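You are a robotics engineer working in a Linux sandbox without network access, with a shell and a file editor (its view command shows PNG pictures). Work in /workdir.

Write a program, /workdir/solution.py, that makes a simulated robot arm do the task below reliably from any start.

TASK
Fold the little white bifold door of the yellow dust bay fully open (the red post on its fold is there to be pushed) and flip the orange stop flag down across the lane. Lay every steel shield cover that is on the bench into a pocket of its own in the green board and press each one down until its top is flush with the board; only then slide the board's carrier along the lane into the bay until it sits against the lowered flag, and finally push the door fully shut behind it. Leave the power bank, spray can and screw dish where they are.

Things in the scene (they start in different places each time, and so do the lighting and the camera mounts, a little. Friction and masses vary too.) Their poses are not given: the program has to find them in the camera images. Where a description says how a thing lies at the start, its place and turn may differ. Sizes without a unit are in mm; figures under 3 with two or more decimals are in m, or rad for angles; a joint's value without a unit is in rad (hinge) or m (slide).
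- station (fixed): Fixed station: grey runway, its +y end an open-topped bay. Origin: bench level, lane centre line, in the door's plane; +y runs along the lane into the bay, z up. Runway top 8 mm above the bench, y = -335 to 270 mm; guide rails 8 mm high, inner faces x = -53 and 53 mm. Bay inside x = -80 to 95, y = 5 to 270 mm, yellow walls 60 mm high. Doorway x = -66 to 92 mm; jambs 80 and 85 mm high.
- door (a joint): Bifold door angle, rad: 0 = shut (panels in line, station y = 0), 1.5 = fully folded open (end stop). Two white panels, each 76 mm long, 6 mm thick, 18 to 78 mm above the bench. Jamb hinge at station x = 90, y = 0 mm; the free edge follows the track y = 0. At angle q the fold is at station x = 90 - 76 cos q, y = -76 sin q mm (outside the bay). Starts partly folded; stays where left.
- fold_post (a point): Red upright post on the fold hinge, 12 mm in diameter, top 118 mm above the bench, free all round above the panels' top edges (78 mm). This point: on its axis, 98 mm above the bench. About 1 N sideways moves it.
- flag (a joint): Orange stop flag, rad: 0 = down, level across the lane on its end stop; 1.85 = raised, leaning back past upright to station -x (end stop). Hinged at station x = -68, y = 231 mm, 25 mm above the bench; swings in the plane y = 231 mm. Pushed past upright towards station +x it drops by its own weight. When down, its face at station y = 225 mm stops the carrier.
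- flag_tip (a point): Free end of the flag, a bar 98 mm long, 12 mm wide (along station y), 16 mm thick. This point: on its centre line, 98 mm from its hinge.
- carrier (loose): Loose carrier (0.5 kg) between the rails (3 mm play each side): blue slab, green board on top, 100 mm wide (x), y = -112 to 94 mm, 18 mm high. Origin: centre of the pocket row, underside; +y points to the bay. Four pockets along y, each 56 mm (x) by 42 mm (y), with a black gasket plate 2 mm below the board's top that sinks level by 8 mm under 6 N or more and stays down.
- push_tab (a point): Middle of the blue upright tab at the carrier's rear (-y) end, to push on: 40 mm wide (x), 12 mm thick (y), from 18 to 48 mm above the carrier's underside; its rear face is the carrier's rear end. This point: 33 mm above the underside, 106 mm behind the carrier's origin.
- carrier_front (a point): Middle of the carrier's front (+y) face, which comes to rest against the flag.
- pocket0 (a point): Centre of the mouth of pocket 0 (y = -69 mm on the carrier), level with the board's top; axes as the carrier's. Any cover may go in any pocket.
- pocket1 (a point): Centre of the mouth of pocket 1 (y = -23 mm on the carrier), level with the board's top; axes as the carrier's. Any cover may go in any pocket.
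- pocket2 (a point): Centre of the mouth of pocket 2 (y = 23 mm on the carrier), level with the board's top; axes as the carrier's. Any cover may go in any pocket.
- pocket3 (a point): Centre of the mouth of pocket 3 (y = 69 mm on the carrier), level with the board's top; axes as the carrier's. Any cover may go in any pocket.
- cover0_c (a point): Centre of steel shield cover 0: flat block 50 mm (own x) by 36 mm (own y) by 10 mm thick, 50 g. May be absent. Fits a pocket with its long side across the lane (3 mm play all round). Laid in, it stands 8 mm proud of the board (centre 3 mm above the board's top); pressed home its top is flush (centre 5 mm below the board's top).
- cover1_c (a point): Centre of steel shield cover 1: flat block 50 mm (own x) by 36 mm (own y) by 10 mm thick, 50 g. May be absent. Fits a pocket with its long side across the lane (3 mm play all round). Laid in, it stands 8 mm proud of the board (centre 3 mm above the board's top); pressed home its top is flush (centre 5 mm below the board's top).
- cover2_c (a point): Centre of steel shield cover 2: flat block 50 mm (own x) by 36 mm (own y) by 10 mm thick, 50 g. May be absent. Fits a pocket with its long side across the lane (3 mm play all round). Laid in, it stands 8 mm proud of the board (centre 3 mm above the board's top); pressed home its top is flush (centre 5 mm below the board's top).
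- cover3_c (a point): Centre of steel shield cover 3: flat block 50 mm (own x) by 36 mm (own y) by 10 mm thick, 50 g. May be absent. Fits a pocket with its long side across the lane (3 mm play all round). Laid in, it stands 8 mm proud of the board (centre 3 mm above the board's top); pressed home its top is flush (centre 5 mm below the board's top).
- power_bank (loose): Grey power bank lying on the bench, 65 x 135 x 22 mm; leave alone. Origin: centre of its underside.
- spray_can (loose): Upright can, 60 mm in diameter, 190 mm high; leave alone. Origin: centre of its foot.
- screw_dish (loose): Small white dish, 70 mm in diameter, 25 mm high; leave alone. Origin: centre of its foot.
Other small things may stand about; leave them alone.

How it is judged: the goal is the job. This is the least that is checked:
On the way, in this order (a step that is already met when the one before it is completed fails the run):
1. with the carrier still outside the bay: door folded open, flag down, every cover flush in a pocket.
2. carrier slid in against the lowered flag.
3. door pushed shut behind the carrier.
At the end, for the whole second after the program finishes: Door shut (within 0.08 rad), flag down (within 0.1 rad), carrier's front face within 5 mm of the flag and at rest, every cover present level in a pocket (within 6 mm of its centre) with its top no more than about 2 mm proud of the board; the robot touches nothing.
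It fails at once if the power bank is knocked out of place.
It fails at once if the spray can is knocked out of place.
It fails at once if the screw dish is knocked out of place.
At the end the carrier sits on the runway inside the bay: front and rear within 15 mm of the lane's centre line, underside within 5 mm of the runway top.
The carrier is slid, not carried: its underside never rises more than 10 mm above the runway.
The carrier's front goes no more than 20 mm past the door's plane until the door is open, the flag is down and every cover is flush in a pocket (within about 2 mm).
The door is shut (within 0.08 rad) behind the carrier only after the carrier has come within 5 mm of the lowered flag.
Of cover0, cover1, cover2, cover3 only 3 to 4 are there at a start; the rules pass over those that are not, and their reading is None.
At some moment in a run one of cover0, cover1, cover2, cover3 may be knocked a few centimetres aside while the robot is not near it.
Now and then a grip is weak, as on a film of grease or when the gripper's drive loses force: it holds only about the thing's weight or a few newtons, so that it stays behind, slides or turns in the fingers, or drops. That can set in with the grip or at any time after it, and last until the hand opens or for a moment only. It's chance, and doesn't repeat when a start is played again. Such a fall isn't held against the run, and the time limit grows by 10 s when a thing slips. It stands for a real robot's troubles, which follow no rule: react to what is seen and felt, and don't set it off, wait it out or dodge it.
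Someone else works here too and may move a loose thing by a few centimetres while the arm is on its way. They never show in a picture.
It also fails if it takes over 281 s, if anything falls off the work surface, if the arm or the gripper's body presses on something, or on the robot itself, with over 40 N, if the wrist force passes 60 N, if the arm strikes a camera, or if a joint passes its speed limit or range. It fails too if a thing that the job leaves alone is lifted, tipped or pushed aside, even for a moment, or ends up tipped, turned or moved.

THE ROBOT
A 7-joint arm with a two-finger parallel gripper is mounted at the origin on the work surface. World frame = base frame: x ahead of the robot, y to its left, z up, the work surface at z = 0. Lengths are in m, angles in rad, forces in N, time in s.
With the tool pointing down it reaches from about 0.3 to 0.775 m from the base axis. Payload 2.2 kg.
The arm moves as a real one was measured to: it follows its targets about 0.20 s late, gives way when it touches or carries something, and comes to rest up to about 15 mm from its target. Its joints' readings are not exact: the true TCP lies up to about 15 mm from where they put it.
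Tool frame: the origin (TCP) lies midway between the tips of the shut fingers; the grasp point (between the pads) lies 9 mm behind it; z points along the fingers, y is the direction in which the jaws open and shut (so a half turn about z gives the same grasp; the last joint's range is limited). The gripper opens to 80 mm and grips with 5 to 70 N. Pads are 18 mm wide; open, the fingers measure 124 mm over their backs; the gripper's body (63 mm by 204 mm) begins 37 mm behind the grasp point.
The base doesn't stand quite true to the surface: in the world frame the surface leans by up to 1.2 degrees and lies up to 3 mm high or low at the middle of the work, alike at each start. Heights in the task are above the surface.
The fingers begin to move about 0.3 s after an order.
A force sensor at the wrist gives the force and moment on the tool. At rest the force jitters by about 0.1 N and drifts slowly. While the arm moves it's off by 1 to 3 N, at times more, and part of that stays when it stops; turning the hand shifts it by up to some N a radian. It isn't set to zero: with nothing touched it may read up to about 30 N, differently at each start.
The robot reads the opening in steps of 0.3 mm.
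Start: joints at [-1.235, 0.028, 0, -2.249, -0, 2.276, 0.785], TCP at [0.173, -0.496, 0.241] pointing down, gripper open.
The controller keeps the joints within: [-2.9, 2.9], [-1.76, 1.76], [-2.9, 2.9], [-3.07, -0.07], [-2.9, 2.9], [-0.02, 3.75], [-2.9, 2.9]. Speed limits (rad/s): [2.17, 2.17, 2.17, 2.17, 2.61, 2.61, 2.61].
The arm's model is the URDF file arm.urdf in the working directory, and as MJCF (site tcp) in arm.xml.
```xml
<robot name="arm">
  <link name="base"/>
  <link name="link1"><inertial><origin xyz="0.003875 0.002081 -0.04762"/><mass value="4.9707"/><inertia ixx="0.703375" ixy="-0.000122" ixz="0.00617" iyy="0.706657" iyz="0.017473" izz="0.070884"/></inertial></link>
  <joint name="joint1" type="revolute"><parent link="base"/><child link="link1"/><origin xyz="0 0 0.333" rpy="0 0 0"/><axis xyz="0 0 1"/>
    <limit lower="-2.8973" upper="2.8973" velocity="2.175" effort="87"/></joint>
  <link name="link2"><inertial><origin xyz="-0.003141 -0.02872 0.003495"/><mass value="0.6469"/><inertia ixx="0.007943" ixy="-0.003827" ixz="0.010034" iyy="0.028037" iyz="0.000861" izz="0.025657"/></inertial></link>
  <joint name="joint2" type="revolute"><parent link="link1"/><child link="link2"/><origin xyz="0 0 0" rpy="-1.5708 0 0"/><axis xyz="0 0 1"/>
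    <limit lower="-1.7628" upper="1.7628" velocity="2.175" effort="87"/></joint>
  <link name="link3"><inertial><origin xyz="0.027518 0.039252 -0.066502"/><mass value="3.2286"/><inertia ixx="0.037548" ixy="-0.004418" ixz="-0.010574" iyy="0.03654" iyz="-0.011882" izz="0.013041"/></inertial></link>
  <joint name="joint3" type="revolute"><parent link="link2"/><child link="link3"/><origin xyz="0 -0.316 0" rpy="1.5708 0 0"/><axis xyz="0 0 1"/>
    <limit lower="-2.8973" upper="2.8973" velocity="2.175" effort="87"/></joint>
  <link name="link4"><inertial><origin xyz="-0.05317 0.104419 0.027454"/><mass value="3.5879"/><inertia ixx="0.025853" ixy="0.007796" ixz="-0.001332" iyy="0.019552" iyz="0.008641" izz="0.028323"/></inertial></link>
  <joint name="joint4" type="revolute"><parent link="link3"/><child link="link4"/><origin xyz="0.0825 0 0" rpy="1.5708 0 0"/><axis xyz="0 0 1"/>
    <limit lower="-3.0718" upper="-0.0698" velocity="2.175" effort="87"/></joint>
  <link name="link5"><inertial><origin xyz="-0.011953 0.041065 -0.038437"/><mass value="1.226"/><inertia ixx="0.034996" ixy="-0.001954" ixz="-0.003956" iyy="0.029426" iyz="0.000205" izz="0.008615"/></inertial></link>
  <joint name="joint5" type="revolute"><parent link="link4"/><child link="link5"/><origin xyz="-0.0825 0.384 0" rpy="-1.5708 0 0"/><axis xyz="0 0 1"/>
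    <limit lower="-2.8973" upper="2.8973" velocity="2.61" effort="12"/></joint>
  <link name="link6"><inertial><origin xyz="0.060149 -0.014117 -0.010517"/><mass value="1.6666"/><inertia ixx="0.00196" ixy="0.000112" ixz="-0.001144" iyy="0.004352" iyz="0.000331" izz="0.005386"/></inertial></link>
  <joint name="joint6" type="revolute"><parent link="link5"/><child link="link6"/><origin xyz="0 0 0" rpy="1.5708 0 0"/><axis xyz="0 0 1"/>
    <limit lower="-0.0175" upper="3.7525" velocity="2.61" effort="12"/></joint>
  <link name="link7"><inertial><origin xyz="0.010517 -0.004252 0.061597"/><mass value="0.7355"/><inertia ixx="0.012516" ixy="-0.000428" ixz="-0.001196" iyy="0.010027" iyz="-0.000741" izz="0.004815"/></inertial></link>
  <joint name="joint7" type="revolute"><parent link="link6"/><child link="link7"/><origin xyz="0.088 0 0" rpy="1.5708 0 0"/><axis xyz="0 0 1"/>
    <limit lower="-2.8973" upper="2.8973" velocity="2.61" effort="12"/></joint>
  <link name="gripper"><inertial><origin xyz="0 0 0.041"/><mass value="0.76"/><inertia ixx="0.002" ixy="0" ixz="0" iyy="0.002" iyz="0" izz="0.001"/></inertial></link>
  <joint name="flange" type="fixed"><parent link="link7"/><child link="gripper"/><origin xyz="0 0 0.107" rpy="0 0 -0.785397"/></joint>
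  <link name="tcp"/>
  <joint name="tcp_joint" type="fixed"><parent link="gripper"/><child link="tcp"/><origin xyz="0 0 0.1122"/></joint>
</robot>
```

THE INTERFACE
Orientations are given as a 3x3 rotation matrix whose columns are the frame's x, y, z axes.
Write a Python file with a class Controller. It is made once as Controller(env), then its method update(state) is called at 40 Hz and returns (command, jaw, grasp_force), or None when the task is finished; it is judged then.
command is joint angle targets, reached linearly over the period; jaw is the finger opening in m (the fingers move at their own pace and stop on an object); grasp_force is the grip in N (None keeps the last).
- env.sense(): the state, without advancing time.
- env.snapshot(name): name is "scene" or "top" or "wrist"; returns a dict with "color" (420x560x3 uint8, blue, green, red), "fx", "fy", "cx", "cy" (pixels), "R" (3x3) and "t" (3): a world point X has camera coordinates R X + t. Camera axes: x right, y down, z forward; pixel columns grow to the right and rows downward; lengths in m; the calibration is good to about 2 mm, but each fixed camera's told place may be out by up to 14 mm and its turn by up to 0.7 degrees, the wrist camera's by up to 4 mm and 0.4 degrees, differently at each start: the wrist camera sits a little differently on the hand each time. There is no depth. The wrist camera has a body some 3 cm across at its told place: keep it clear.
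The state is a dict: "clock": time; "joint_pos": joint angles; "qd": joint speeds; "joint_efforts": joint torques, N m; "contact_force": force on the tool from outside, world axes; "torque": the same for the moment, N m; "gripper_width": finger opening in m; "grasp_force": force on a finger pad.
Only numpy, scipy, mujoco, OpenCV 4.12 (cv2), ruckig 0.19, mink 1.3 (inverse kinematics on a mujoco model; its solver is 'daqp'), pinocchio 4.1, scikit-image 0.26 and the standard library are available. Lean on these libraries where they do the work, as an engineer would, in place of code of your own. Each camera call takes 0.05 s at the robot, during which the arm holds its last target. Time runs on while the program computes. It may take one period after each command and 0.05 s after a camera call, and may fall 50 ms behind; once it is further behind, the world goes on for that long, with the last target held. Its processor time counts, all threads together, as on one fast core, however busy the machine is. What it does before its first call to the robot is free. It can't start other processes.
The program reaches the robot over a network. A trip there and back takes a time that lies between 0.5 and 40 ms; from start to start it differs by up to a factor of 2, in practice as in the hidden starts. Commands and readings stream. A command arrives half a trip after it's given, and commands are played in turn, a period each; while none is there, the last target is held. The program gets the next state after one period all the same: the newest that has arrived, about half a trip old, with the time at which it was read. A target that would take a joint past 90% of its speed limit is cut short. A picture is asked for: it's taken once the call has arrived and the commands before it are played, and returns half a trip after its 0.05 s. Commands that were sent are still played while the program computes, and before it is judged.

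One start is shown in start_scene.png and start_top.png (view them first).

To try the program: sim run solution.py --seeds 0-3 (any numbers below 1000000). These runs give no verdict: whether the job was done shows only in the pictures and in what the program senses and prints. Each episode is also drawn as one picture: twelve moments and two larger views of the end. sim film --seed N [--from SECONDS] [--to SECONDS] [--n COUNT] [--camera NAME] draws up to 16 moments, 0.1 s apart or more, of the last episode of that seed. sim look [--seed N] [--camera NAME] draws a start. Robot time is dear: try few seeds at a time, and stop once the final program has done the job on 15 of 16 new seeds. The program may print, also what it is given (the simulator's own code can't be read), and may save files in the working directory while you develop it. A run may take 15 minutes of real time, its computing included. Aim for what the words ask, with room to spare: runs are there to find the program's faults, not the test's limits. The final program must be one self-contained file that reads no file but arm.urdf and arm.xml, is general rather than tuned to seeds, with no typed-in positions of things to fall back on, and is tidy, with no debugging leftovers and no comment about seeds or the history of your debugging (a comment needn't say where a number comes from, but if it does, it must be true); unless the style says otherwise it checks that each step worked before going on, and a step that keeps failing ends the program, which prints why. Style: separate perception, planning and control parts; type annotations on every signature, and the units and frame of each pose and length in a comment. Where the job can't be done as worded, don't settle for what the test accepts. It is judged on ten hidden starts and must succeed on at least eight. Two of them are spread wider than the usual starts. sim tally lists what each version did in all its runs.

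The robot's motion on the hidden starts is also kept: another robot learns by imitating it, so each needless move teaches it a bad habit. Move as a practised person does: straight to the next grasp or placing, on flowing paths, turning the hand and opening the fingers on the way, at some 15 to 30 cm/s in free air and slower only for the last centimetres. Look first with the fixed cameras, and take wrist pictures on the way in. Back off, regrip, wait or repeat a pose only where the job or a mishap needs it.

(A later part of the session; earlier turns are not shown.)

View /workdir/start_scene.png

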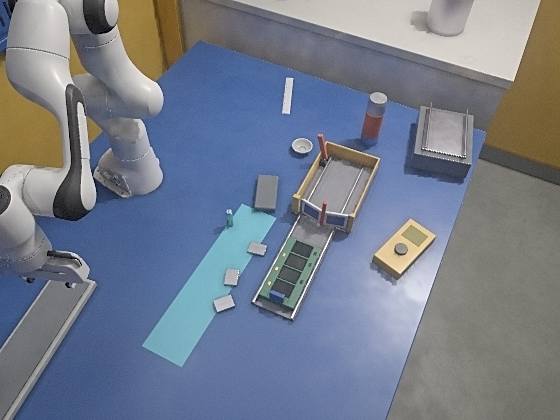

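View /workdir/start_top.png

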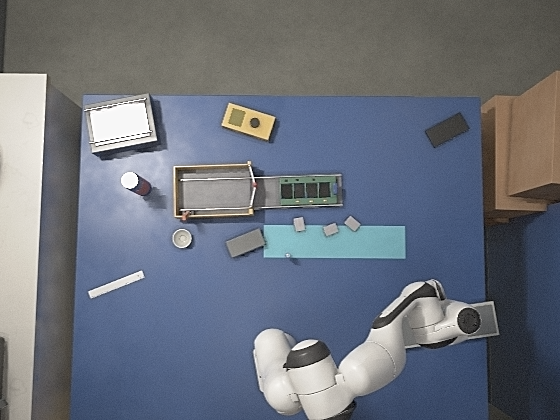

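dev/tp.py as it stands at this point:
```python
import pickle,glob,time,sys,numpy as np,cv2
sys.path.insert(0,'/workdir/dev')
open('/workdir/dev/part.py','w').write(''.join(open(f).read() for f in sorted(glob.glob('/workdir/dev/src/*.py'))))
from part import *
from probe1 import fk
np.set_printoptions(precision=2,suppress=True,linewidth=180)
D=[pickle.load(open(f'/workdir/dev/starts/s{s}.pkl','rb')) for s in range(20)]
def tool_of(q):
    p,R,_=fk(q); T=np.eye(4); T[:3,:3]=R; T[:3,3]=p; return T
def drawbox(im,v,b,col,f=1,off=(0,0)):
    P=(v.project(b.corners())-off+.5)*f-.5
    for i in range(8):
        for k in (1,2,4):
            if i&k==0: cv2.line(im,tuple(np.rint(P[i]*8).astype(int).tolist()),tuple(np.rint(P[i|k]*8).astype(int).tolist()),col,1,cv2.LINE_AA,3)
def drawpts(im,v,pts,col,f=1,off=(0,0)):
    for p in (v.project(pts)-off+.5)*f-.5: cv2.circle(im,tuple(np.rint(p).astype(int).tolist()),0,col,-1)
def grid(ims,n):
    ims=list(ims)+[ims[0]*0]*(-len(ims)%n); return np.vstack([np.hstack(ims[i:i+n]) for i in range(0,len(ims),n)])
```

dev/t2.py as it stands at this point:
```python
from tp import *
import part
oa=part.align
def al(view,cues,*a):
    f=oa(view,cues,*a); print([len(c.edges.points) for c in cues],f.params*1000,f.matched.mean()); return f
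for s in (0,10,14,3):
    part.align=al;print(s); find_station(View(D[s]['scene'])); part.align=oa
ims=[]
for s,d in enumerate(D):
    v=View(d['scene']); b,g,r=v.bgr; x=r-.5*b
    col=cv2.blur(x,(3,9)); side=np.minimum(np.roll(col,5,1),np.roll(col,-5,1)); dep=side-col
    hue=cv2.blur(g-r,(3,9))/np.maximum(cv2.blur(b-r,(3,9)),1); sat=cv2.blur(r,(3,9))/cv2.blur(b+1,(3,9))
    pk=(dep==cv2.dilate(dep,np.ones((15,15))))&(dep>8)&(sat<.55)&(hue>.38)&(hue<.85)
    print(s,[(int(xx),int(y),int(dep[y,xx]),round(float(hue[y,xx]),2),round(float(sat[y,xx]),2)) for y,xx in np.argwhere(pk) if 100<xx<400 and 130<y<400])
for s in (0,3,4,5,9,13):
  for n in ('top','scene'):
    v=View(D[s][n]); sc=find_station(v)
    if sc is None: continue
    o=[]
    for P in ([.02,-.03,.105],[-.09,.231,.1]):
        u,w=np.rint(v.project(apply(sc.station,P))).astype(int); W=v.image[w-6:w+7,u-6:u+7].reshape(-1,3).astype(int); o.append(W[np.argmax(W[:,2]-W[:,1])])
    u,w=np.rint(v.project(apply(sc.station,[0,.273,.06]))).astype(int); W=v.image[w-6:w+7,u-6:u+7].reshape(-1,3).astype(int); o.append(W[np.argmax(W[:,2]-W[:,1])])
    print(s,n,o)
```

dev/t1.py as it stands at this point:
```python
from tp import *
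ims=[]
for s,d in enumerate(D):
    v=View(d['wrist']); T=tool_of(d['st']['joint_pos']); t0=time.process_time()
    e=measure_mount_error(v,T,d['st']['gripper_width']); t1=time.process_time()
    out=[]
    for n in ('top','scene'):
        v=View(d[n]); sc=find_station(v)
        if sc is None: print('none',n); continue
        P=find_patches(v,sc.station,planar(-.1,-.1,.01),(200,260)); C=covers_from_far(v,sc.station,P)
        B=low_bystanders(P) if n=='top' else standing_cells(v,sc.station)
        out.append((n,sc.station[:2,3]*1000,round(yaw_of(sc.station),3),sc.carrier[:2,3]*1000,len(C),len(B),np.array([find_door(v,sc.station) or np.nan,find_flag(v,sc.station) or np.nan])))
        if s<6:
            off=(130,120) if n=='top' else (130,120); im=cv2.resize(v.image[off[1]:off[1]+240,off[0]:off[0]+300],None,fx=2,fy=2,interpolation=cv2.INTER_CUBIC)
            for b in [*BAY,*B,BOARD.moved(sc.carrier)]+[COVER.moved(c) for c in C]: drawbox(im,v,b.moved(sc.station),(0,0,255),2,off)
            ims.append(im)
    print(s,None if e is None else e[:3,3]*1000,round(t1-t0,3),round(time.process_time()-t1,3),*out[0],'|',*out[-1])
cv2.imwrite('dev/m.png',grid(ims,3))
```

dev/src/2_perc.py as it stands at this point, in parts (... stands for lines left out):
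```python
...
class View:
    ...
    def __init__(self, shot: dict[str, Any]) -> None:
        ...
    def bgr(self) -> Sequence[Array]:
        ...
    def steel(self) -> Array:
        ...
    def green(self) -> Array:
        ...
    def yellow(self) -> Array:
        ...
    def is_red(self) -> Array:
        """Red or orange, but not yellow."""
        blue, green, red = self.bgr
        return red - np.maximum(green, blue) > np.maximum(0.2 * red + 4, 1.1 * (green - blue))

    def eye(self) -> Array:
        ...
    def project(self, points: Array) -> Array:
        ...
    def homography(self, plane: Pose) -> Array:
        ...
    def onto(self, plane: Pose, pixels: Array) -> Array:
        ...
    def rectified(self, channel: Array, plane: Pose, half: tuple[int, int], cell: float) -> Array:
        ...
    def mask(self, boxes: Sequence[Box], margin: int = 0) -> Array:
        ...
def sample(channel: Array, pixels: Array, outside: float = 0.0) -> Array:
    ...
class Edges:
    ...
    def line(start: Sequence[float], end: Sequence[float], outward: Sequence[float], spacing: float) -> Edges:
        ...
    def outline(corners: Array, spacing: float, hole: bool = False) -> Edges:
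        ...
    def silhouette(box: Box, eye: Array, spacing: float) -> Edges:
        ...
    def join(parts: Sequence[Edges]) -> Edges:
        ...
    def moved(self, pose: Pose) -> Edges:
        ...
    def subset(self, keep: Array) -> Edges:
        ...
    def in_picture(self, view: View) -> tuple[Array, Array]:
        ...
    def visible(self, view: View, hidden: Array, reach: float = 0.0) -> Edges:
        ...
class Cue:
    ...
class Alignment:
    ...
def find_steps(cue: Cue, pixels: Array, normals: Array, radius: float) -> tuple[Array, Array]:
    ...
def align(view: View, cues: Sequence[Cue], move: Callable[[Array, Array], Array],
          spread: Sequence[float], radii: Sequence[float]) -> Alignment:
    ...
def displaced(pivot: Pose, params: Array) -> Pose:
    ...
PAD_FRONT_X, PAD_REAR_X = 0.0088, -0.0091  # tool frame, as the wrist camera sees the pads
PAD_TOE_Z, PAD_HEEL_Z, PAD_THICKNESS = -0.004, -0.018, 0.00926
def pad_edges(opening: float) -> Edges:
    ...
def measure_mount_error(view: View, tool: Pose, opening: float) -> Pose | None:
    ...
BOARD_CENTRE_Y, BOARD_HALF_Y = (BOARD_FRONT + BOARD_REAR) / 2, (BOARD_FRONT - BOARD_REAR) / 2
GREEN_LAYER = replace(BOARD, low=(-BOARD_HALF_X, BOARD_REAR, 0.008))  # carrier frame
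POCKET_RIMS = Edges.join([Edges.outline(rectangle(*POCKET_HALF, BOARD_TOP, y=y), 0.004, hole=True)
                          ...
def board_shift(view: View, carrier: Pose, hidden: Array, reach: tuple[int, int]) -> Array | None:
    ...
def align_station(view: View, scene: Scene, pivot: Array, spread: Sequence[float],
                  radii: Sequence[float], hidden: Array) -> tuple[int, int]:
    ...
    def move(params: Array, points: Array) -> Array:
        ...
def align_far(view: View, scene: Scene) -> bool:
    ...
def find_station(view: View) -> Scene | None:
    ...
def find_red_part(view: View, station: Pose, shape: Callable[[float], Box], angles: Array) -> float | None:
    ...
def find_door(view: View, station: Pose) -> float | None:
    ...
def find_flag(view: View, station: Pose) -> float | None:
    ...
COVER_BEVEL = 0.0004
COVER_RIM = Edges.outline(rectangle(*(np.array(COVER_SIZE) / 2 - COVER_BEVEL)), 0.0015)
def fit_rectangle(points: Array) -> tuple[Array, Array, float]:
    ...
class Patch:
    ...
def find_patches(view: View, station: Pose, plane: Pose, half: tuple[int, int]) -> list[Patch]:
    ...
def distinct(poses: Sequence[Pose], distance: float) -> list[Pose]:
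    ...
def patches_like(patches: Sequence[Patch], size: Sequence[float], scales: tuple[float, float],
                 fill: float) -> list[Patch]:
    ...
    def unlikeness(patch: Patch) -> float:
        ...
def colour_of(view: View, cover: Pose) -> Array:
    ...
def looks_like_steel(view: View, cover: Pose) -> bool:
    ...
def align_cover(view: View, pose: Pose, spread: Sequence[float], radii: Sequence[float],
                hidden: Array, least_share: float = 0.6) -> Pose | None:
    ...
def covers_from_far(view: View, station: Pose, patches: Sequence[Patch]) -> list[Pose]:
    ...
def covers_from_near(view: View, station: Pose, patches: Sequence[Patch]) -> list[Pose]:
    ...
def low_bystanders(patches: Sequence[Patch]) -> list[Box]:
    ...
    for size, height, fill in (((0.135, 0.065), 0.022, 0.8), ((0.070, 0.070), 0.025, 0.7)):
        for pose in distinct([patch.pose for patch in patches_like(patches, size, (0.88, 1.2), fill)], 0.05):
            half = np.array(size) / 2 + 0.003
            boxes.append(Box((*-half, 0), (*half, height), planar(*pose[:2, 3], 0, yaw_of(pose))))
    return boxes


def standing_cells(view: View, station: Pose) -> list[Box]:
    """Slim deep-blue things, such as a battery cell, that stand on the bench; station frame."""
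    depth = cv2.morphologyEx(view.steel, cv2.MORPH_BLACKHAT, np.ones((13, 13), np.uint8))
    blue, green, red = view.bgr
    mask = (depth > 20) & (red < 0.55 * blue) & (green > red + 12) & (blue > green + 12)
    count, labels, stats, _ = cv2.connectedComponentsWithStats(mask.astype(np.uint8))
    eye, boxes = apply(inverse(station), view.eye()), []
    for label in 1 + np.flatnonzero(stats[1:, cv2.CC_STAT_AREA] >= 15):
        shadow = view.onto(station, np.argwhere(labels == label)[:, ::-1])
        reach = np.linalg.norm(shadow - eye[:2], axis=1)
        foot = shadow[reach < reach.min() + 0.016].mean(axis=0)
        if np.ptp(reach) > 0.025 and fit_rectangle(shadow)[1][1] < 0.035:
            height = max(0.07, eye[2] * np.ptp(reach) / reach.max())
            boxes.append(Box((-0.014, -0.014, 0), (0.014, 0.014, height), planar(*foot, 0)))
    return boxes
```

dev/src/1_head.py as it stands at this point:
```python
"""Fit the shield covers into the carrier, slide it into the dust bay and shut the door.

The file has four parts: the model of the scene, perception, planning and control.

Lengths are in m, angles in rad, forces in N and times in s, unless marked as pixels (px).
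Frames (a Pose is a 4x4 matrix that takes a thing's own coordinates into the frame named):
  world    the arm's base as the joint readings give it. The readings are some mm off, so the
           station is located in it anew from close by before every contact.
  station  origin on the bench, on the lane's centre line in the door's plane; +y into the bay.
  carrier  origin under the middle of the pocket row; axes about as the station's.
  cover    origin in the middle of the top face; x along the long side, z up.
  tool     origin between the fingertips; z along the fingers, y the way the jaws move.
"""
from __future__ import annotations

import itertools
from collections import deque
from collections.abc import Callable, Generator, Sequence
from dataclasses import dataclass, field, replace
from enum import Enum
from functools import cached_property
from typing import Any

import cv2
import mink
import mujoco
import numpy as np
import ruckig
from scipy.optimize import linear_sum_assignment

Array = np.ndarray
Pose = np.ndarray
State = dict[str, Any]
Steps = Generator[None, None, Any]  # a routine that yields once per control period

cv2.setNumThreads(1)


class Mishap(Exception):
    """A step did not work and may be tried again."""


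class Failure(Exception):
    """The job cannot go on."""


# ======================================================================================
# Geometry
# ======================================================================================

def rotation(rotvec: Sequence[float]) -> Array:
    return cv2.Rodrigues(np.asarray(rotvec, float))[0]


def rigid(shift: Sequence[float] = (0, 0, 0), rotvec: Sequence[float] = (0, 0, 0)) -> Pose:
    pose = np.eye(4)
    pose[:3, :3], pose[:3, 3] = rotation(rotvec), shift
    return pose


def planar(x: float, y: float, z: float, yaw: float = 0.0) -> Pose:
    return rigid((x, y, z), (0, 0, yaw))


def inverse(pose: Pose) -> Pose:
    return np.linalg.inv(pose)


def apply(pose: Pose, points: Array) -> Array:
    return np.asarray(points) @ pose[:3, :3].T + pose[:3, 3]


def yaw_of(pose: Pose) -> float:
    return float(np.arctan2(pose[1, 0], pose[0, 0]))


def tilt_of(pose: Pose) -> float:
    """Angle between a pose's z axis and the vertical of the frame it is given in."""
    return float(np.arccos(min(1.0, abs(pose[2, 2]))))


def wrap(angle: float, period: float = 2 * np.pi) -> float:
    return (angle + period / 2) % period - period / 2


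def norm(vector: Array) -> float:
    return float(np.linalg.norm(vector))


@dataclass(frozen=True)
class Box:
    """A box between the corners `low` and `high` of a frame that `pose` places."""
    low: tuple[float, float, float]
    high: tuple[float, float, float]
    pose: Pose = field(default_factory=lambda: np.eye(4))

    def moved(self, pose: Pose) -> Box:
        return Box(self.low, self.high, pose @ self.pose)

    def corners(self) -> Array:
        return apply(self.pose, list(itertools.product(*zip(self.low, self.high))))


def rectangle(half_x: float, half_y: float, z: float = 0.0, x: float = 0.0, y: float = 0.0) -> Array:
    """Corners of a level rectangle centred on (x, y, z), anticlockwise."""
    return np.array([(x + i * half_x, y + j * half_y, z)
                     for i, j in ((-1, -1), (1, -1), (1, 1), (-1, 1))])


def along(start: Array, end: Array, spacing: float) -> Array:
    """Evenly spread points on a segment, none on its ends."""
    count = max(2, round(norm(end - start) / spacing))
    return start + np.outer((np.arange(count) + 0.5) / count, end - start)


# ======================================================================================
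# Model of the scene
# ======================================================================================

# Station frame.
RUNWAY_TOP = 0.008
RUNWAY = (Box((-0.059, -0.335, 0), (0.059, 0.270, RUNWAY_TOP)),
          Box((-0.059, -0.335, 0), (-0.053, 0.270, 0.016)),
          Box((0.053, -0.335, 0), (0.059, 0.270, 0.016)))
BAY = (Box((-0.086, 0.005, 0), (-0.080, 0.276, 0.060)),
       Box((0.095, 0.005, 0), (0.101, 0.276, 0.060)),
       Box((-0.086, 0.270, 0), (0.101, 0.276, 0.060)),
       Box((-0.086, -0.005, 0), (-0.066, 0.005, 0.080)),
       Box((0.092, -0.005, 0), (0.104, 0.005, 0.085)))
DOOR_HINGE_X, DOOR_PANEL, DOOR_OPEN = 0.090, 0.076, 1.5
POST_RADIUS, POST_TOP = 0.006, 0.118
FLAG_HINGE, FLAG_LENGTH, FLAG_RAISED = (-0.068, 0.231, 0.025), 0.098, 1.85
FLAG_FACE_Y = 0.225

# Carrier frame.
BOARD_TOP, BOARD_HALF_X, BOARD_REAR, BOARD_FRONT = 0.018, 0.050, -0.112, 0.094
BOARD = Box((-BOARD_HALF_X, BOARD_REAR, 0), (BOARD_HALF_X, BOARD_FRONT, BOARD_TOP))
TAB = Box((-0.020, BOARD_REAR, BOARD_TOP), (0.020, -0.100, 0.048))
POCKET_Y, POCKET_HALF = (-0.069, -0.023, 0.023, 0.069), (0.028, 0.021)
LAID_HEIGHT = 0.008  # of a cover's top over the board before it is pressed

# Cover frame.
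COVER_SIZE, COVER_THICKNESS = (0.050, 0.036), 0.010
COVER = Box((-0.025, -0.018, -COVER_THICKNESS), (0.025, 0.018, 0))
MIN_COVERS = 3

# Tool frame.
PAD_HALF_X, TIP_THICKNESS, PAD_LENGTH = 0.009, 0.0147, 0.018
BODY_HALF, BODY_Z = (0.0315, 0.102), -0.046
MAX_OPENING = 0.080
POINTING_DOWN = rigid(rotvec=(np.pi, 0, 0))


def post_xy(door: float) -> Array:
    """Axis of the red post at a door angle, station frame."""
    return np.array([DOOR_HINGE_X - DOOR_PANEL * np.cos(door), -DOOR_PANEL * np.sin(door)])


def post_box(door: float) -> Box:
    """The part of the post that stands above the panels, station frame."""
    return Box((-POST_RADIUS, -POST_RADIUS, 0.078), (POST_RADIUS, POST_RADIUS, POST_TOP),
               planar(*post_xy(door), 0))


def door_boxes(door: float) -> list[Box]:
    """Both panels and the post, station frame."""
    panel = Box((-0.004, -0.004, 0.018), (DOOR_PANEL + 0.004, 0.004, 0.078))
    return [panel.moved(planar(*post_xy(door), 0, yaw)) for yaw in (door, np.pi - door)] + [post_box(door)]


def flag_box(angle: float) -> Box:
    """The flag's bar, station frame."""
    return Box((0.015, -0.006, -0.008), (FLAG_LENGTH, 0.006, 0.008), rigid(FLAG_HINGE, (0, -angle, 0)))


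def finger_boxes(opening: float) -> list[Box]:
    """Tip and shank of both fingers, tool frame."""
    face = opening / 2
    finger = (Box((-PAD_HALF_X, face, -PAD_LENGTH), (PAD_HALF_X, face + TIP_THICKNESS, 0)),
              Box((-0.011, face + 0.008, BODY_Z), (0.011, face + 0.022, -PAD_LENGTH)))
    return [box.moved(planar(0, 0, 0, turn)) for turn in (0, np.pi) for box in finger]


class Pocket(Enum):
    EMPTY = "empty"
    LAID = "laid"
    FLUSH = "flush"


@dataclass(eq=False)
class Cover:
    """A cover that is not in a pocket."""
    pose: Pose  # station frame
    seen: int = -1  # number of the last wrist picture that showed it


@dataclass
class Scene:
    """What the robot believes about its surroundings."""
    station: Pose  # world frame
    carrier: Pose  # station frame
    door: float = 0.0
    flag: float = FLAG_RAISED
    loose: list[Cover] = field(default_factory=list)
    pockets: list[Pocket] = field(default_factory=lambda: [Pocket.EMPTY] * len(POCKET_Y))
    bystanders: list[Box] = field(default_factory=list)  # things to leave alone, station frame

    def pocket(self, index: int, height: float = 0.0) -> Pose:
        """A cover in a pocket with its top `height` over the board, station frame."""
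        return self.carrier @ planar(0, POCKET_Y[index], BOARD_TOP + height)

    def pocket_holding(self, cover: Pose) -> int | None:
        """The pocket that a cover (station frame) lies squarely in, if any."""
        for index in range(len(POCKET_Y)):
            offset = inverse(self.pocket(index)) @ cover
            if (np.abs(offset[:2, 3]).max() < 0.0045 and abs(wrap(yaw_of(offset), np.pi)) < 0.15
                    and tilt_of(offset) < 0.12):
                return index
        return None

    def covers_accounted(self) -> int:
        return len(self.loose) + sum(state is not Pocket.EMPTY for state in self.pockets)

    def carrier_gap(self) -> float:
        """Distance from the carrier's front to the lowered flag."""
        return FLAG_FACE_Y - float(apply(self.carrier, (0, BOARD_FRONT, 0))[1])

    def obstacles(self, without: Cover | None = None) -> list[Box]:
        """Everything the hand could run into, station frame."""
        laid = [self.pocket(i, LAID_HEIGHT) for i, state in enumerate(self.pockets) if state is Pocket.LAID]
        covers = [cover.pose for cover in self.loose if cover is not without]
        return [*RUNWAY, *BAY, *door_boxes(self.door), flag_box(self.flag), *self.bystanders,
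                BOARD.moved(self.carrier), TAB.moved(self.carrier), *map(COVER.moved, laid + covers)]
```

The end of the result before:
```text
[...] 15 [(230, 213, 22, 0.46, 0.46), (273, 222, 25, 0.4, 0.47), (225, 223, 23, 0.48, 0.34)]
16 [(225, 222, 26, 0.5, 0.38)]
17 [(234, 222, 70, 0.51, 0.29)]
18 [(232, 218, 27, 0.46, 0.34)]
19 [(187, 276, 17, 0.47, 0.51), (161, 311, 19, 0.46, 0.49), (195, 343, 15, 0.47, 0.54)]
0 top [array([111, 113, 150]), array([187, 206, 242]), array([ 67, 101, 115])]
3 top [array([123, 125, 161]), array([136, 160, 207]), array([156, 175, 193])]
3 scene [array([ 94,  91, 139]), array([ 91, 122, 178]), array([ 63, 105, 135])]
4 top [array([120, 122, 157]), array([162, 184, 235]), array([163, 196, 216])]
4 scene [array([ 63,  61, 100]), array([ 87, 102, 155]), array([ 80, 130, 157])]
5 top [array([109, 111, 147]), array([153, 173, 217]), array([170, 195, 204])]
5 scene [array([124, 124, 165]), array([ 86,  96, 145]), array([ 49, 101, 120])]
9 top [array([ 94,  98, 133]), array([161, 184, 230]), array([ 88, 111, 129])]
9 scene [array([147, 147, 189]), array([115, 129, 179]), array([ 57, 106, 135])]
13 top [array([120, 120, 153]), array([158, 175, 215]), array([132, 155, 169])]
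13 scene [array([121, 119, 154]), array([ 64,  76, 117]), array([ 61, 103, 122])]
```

```bash
cd /workdir; cat > dev/t2.py <<'E'
from tp import *
ims=[]
for s in (0,2,6,8,10,14,19,7):
    v=View(D[s]['scene']); t=View(D[s]['top'])
    def z(im,x,y): return cv2.resize(im[y-30:y+30,x-30:x+30],None,fx=3.7,fy=3.7,interpolation=cv2.INTER_CUBIC)
    g=lambda c: cv2.cvtColor(np.clip(c*2+100,0,255).astype(np.uint8),cv2.COLOR_GRAY2BGR)
    ims.append(np.vstack([z(v.image,232,220),z(g(v.steel),232,220),z(t.image,285,255),z(g(t.steel),285,255)]))
cv2.imwrite('dev/m.png',grid(ims,8))
for s in (0,10,14):
    v=View(D[s]['scene']); green = cv2.morphologyEx(v.green, cv2.MORPH_CLOSE, cv2.getStructuringElement(cv2.MORPH_ELLIPSE, (19, 19)))
    for l in (3,6,9,12):
      for c in cv2.findContours((green>l).astype(np.uint8), cv2.RETR_EXTERNAL, cv2.CHAIN_APPROX_NONE)[0]:
        if len(c)>30: print(s,l,fit_rectangle(v.onto(planar(0,0,.026),c)))
E
python dev/t2.py
```

View /workdir/dev/m.png

```text
0 3 (array([ 0.56, -0.09]), array([0.2 , 0.02]), np.float64(1.4520145484874005))
0 3 (array([ 0.48, -0.08]), array([0.2 , 0.02]), np.float64(1.4746245198260641))
0 3 (array([0.83, 0.13]), array([0.21, 0.1 ]), np.float64(1.2699921485123922))
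0 6 (array([ 0.55, -0.15]), array([0.06, 0.01]), np.float64(1.3949418079045117))
0 6 (array([ 0.48, -0.09]), array([0.13, 0.02]), np.float64(1.4755182766878947))
0 6 (array([0.85, 0.2 ]), array([0.09, 0.07]), np.float64(2.8102630565766913))
0 9 (array([ 0.48, -0.12]), array([0.07, 0.02]), np.float64(1.3820848651099362))
10 3 (array([ 0.63, -0.3 ]), array([0.21, 0.03]), np.float64(1.4970299603930097))
10 3 (array([ 0.56, -0.29]), array([0.2 , 0.02]), np.float64(1.4940232515223104))
10 3 (array([0.85, 0.13]), array([0.21, 0.1 ]), np.float64(1.2536009246351725))
10 3 (array([0.84, 1.26]), array([0.29, 0.29]), np.float64(1.5812913765171135))
10 3 (array([0.87, 1.55]), array([0.25, 0.23]), np.float64(3.0052902047867747))
10 3 (array([0.25, 1.14]), array([0.64, 0.28]), np.float64(0.4619977623454076))
10 6 (array([ 0.64, -0.3 ]), array([0.2 , 0.03]), np.float64(1.4897297032128847))
10 6 (array([ 0.56, -0.29]), array([0.2 , 0.02]), np.float64(1.5047704381013252))
10 6 (array([0.85, 0.13]), array([0.21, 0.1 ]), np.float64(1.2536009246351725))
10 9 (array([ 0.64, -0.3 ]), array([0.2 , 0.02]), np.float64(1.490665404861884))
10 9 (array([ 0.56, -0.31]), array([0.16, 0.02]), np.float64(1.507578874628868))
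10 9 (array([0.82, 0.2 ]), array([0.09, 0.02]), np.float64(0.9933185399719594))
10 12 (array([ 0.63, -0.36]), array([0.06, 0.01]), np.float64(1.4013417834781356))
10 12 (array([ 0.56, -0.3 ]), array([0.13, 0.01]), np.float64(1.5142652731777302))
14 3 (array([ 0.64, -0.05]), array([0.21, 0.03]), np.float64(1.6802349370500678))
14 3 (array([ 0.56, -0.05]), array([0.21, 0.03]), np.float64(1.6200939977036233))
14 3 (array([0.47, 0.83]), array([0.11, 0.11]), np.float64(1.6286923295333235))
14 3 (array([0.65, 0.95]), array([0.2, 0.1]), np.float64(2.684835492926957))
14 3 (array([0.29, 0.82]), array([0.12, 0.08]), np.float64(2.8705156115011348))
14 6 (array([ 0.64, -0.05]), array([0.2 , 0.02]), np.float64(1.6493864269449734))
14 6 (array([ 0.56, -0.06]), array([0.2 , 0.02]), np.float64(1.631359855710877))
14 9 (array([ 0.64, -0.05]), array([0.2 , 0.01]), np.float64(1.6600562154048077))
14 9 (array([ 0.56, -0.06]), array([0.19, 0.02]), np.float64(1.653603176346464))
14 12 (array([ 0.56, -0.06]), array([0.13, 0.01]), np.float64(1.656563687694629))
```

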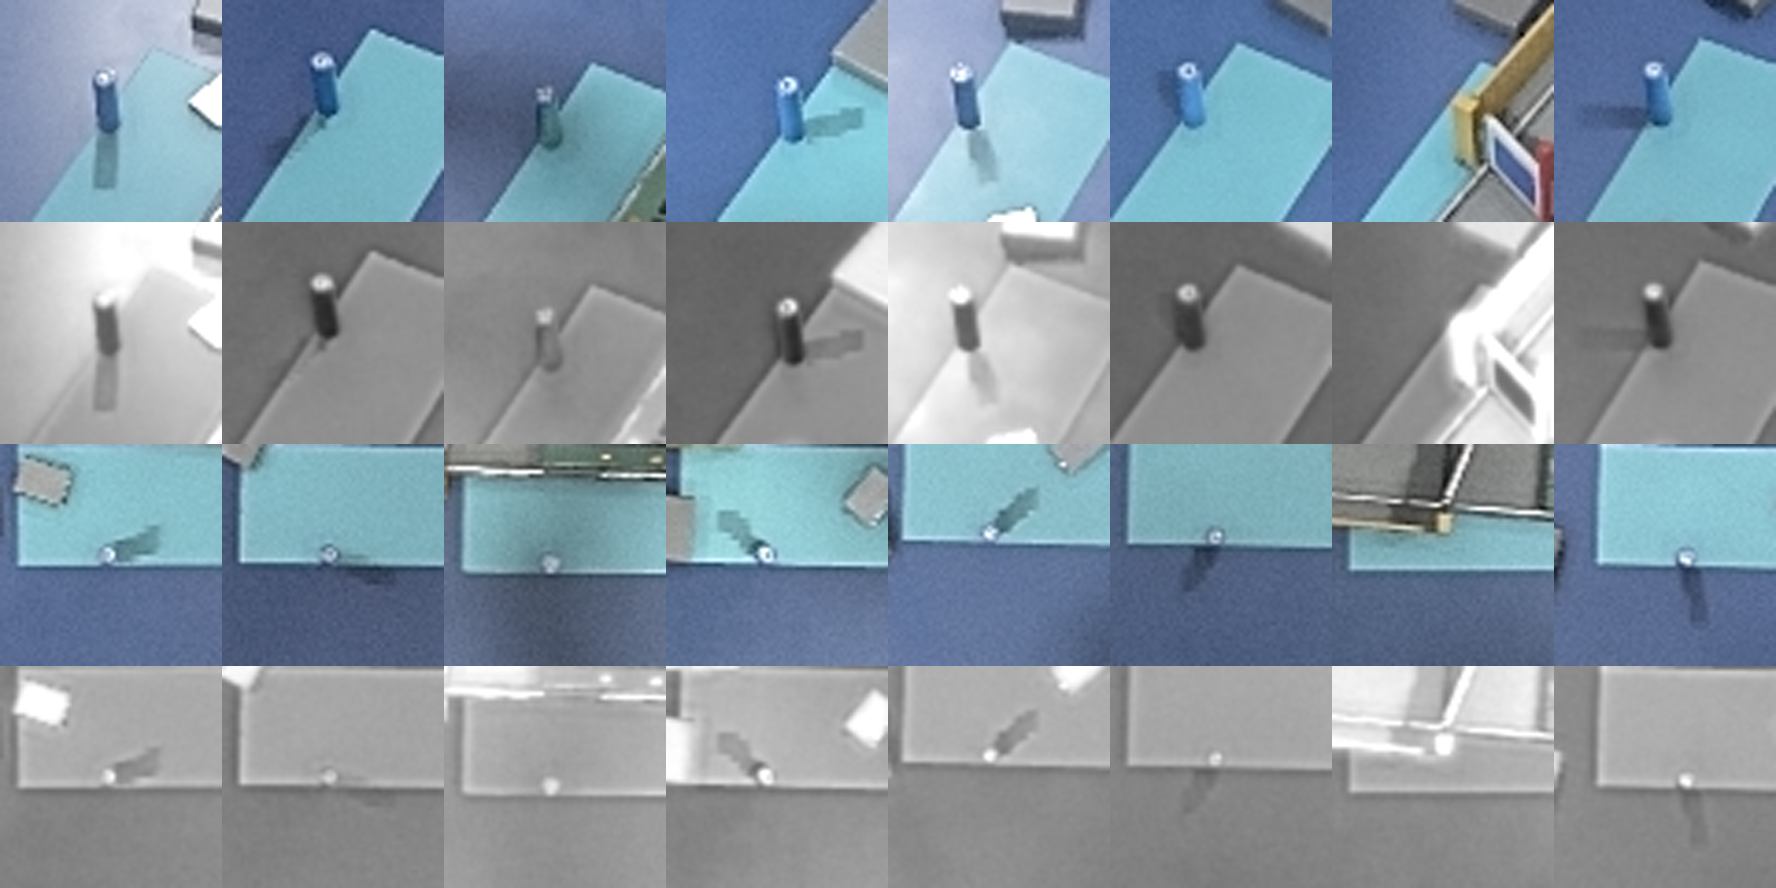

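```bash
cd /workdir; python - <<'E'
p='dev/src/2_perc.py'; s=open(p).read()
s=s.replace("cv2.getStructuringElement(cv2.MORPH_ELLIPSE, (19, 19)))","np.ones((25, 25), np.uint8))")
a=s.index('def standing_cells')
s=s[:a]+'''def standing_things(view: View, station: Pose) -> list[Box]:
    """Slim things that stand on the bench, such as a battery cell, by their caps; station frame."""
    ring = cv2.circle(np.zeros((11, 11), np.uint8), (5, 5), 5, 1)
    spots = view.steel - cv2.dilate(view.steel, ring) > 9
    centres = cv2.connectedComponentsWithStats(spots.astype(np.uint8))[3][1:]
    places = view.onto(station @ planar(0, 0, 0.065), centres) if len(centres) else []
    return [Box((-0.013, -0.013, 0), (0.013, 0.013, 0.072), planar(x, y, 0))
            for x, y in places if not on_station(x, y, 0.04)]


'''
s=s.replace('''        return red - np.maximum(green, blue) > np.maximum(0.2 * red + 4, 1.1 * (green - blue))''','''        return red - np.maximum(green, blue) > np.maximum(0.11 * red + 6, 1.1 * (green - blue))''')
open(p,'w').write(s)
p='dev/src/1_head.py'; s=open(p).read()
s=s.replace('''def finger_boxes''','''def on_station(x: float, y: float, margin: float) -> bool:
    """Whether a place (station frame) is within `margin` of the runway or the bay."""
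    return any(box.low[0] - margin < x < box.high[0] + margin and box.low[1] - margin < y < box.high[1] + margin
               for box in (*RUNWAY, *BAY))


def finger_boxes''')
open(p,'w').write(s)
E
cat > dev/t1.py <<'E'
from tp import *
def W(sc,T): return (sc.station@T)[:2,3]
for s,d in enumerate(D):
    out=[]
    for n in ('top','scene'):
        v=View(d[n]); sc=find_station(v)
        if sc is None: print('none',n); continue
        P=find_patches(v,sc.station,planar(-.1,-.1,.01),(200,260)); C=covers_from_far(v,sc.station,P)
        B=[b.pose[:2,3] for b in standing_things(v,sc.station) if .2<norm(W(sc,b.pose))<.8 and -.55<b.pose[1,3]<.25]
        out+=[n,len(C),np.array([find_door(v,sc.station) or np.nan,find_flag(v,sc.station) or np.nan]),(np.array(B)*1000).astype(int).tolist()]
        if len(C)!=4: out+=[[(c[:2,3]*1000).astype(int).tolist() for c in C]]
    print(s,*out)
for s in range(20,74):
    v=View({**D[0]['top'],'color':cv2.imread(f'dev/looks/top_{s}.png')}); sc=find_station(v)
    P=find_patches(v,sc.station,planar(-.1,-.1,.01),(200,260)); C=covers_from_far(v,sc.station,P)
    print(s,len(C),len([b for b in low_bystanders(P) if b.pose[0,3]<0]),[(W(sc,b.pose)*1000).astype(int).tolist() for b in standing_things(v,sc.station) if .2<norm(W(sc,b.pose))<.8 and -.55<b.pose[1,3]<.25],end=' | ')
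E
python dev/t1.py; python dev/t4.py
```

```text
0 top 4 [0.47 1.8 ] [[-183, -153], [-333, -513], [-464, -505], [-492, -528], [-529, -544]] scene 4 [ nan 1.77] [[-1233, 96], [-848, -89], [-183, -158], [-482, -515]]
1 top 4 [0.31 1.8 ] [[-213, -97], [-456, -476], [-520, -358], [-549, -395], [-646, -410]] scene 4 [0.41 1.79] [[-859, 117], [-212, -103], [-695, -333], [-579, -384], [-725, -455], [-528, -441], [-538, -482]]
2 top 4 [0.32 1.85] [[-99, -278], [-264, -13], [-305, -526], [-433, -436], [-530, -501]] scene 4 [0.46 1.75] [[-1048, 150], [-256, -7], [-709, -454], [-591, -465], [-467, -416], [-516, -447]]
3 top 4 [0.29 1.86] [[-245, -112], [-837, -269], [-834, -276]] scene 4 [0.41 1.79] [[-988, 107], [-238, -109], [-108, -78], [-542, -414], [-672, -519], [-525, -471], [-606, -528], [-481, -490]]
4 top 3 [0.32 1.81] [[-332, -543], [-366, -511], [-746, -391], [-763, -326], [-755, -385]] [[-6, -516], [-135, -426], [-147, -279]] scene 3 [0.51 1.79] [[-814, 185], [-785, -201], [-786, -501], [-220, -160], [-598, -542], [-528, -514], [-522, -511]] [[-135, -438], [-5, -533], [-145, -289]]
5 top 3 [0.5 1.8] [[-164, -13], [-279, -537], [-404, -441], [-502, -507], [-509, -374], [-540, -397], [-787, -133]] [[-146, -179], [-165, -304], [-52, -388]] scene 4 [0.67 1.82] [[-879, 81], [-870, 86], [-719, 131], [-507, -354], [-662, -458], [-486, -415], [-543, -453], [-559, -475], [-491, -445]]
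6 top 4 [0.28 1.77] [[-146, -118]] scene 3 [0.44 1.8 ] [[-795, -5], [-786, 0], [-715, -89], [-144, -123], [-706, -440], [-531, -480], [-492, -456]] [[-137, -351], [-171, -453], [-88, -457]]
7 top 4 [0.45 1.88] [[-108, -106], [-209, -194]] scene 4 [0.56 1.8 ] [[-793, 122], [-745, 112], [-146, 200], [-166, -92], [-201, -200]]
8 top 4 [0.42 1.8 ] [[-197, -32], [-226, -434], [-370, -421], [-403, -381]] scene 4 [0.47 1.79] [[-845, 120], [-796, 63], [-191, -31], [-622, -347], [-634, -382], [-193, -475]]
9 top 4 [0.55 1.82] [[-245, 25], [-293, -232], [-358, -467], [-359, -490], [-383, -481], [-403, -511], [-601, -303], [-627, -311]] scene 4 [0.67 1.85] [[-909, 191], [-241, 22], [-575, -279], [-546, -453]]
10 top 4 [0.37 1.83] [[-185, -27], [-260, 36], [-316, -494], [-322, -469], [-369, -365], [-423, -318], [-436, -378], [-553, -307], [-544, -384], [-588, -335], [-620, -345], [-845, -84], [-838, -168]] scene 4 [ nan 1.77] [[-923, 117], [-917, 120], [-761, 193], [-261, 33], [-549, -305], [-523, -304], [-539, -370], [-520, -401]]
11 top 4 [0.29 1.85] [[-247, -145], [-392, -514], [-796, -351]] scene 4 [0.4  1.82] [[-908, -93], [-843, -476], [-245, -145], [-782, -494], [-782, -517], [-783, -524], [-602, -528], [-602, -536], [-496, -493], [-492, -502], [-536, -546]]
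12 top 3 [ nan 1.87] [[-360, -529], [-401, -492]] [[-173, -85], [-51, -401], [-246, -381]] scene 3 [0.47 1.81] [[-858, -69], [-186, -47], [-563, -533]] [[-48, -400], [-167, -85], [-241, -379]]
13 top 4 [0.6  1.86] [[-235, -217]] scene 4 [0.6  1.74] [[-860, -410], [-231, -216]]
14 top 4 [0.25 1.85] [[-254, -150]] scene 4 [0.44 1.84] [[-248, -163], [-514, -536]]
15 top 4 [ nan 1.84] [[-229, -79], [-792, -297]] scene 4 [0.44 1.84] [[-787, -92], [-223, -82], [-540, -429], [-547, -538]]
16 top 4 [ nan 1.81] [[-165, -132], [-301, -520], [-326, -492]] scene 4 [0.55 1.82] [[-811, -44], [-781, -73], [-161, -135], [-488, -460]]
17 top 3 [0.38 1.85] [[-190, 14], [-248, -52], [-430, -406], [-543, -504], [-623, -426]] [[-273, -350], [-150, -414], [-136, -92]] scene 4 [0.49 1.82] [[-913, 72], [-933, -294], [-245, -51], [-580, -380], [-647, -439], [-522, -378], [-563, -444], [-519, -519]]
18 top 4 [0.38 1.8 ] [[-168, 29], [-266, -59], [-303, 133], [-397, -433], [-545, -400], [-542, -479], [-843, -188], [-832, -258]] scene 4 [0.53 1.78] [[-934, 23], [-881, -353], [-261, -61], [-690, -382], [-597, -413], [-709, -507], [-642, -476], [-514, -455]]
19 top 3 [ nan 1.82] [[-221, -402], [-240, -385], [-256, -372], [-384, -460]] [[-116, -241], [-98, -353], [-18, -459]] scene 3 [0.44 1.84] [[-787, 57], [-580, -189], [-432, -349], [-383, -349], [-518, -462], [10, -504]] [[-111, -247], [-93, -360], [-11, -468]]
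20 4 2 [[368, -18], [173, -364], [-176, -224], [-203, -203]] | 21 4 3 [[344, -18], [-30, -250]] | 22 4 2 [[460, 33], [354, -48], [143, -454], [40, -497], [34, -455]] | 23 4 2 [[368, -32], [162, -348], [-213, -172]] | 24 3 1 [[348, -49], [233, -553], [127, -444], [-40, -250]] | 25 3 2 [[481, -429], [479, -363], [371, -34], [187, -352], [-203, -176]] | 26 3 2 [[359, -38], [224, -539], [226, -560], [159, -376], [34, -348]] | 27 4 2 [[372, -43], [9, -269], [-209, -180]] | 28 4 1 [[333, -406], [237, -528], [236, -560]] | 29 3 2 [] | 30 4 2 [[340, -33], [213, -437], [207, -430], [186, -408]] | 31 3 2 [[344, -15], [333, -106], [327, -288], [174, -383]] | 32 3 3 [[373, -31], [367, 52], [-213, -199]] | 33 3 1 [[369, -43], [249, -546], [166, -380], [145, -439], [40, -352], [44, -478], [11, -373], [-22, -384], [-48, -383]] | 34 3 2 [[352, -30]] | 35 4 2 [[343, -184], [341, -50], [341, -78], [259, -551], [209, -445], [29, -366], [-213, -241]] | 36 4 1 [[467, -183], [254, -507], [251, -536], [-19, -244]] | 37 2 2 [[353, -209], [344, -54], [342, -212], [-35, -425]] | 38 4 2 [[464, -389], [463, -440], [370, -46], [-213, -182], [-209, -189]] | 39 3 2 [[355, -26]] | 40 3 2 [[344, -50], [254, -545], [250, -575], [137, -450], [-38, -408], [-67, -400]] | 41 3 2 [[368, -30], [276, -525], [-213, -192]] | 42 4 1 [[472, -308], [366, -17], [264, -506], [259, -536], [163, -341], [44, -459]] | 43 4 2 [[421, -158], [412, -164], [358, -33], [246, -524], [150, -346], [155, -369], [46, -315], [34, -464], [27, -340], [1, -360], [-61, -372]] | 44 3 1 [[348, -37], [268, -537], [155, -365], [149, -442]] | 45 3 2 [[358, -47], [171, -394], [144, -445], [59, -348], [11, -390], [-56, -393]] | 46 3 1 [[371, 36], [284, -531], [280, -557], [247, -571], [64, -357], [-209, -119], [-213, -175]] | 47 4 1 [[386, 123], [369, 155], [366, -42], [282, -538], [282, -567]] | 48 3 2 [[363, -43], [142, -435], [37, -480]] | 49 4 2 [[351, -45], [146, -442], [-44, -200]] | 50 3 2 [[356, -25], [230, -536], [202, -412], [176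, -387], [41, -462], [-183, -224]] | 51 3 2 [[346, -31], [237, -520], [145, -348], [148, -372], [25, -340], [-38, -373], [-66, -372]] | 52 3 2 [[344, -24], [342, -249], [315, -275], [247, -510], [174, -396], [37, -462], [-183, -233]] | 53 4 2 [[373, -17], [176, -352]] | 54 4 2 [[369, -34], [178, -381], [69, -333], [49, -360], [11, -385], [-202, -62], [-212, -206]] | 55 4 2 [[268, -546], [265, -523], [183, -370], [158, -421], [66, -335], [58, -467], [49, -348], [45, -355], [-10, -374], [-203, -95], [-212, -162]] | 56 3 1 [[365, -29], [357, 48], [273, -521], [182, -367], [164, -423], [128, -350], [56, -345], [-4, -376], [-29, -377], [-211, -191]] | 57 4 1 [[172, -397], [47, -504], [41, -456], [16, -397], [-6, -405], [-41, -408]] | 58 3 2 [[341, -50], [39, -330]] | 59 3 2 [[351, -14], [134, -417], [30, -458]] | 60 4 1 [[371, -24], [214, -405], [186, -373], [51, -449], [-213, -162]] | 61 3 2 [[348, -25], [132, -420]] | 62 4 2 [[353, 50], [268, -516], [59, -331], [-206, -207], [-207, -241], [-204, -296], [-205, -406], [-207, 138]] | 63 4 2 [[358, -19], [-16, -239]] | 64 3 1 [[261, -544], [169, -385], [147, -445], [47, -497], [38, -369], [-23, -401]] | 65 3 2 [[362, -33], [172, -387], [166, -380]] | 66 3 2 [[360, -54], [356, 27], [169, -402], [63, -342]] | 67 3 2 [[343, -17], [-51, -362]] | 68 3 1 [[253, -507], [215, -458], [196, -437], [179, -419]] | 69 4 2 [[155, -358]] | 70 4 2 [[219, -418], [181, -375], [-213, -182]] | [[-2.14 -1.82 -3.12  0.38  0.34  2.65 -0.04 -0.4  -0.93 -0.26 -2.7  -3.34  1.48 -0.2  -2.47  1.14 -1.93  2.42 -2.14 -1.14]
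 [ 3.09 -0.9   1.95  1.87  1.68  2.47  2.9   0.57  0.14  3.16 -0.83  2.47  1.38  3.46  2.84 -2.1   0.93  0.84  2.17 -0.5 ]
 [-0.79  0.33  1.27 -0.98  3.74  2.82 -1.91  0.23 -0.24 -0.09  2.29  1.77 -1.68 -0.79  0.46 -2.09 -1.61 -1.63 -2.    0.56]]
2 [ 0.   -0.01] (261, 25) [535.33 -93.86  10.92] [ 0.66 -0.65 -5.18] [  -1.01 -193.59] None None [32.57  8.84 23.37] [array([ -57.6, -407.3,   10.7]), array([ -99.9, -307.2,    9.3]), array([-116.6,  -86.3,   12.5])]
Traceback (most recent call last):
  File "/workdir/dev/t1.py", line 15, in <module>
    P=find_patches(v,sc.station,planar(-.1,-.1,.01),(200,260)); C=covers_from_far(v,sc.station,P)
                     ^^^^^^^^^^
AttributeError: 'NoneType' object has no attribute 'station'
Traceback (most recent call last):
  File "/workdir/dev/t4.py", line 21, in <module>
    drawpts(im,v,Edges.join([BOARD_RIM,POCKET_RIMS]).moved(sc.station@sc.carrier).points,(0,255,255),1.6)
                             ^^^^^^^^^
NameError: name 'BOARD_RIM' is not defined. Did you mean: 'BOARD_TOP'?
```

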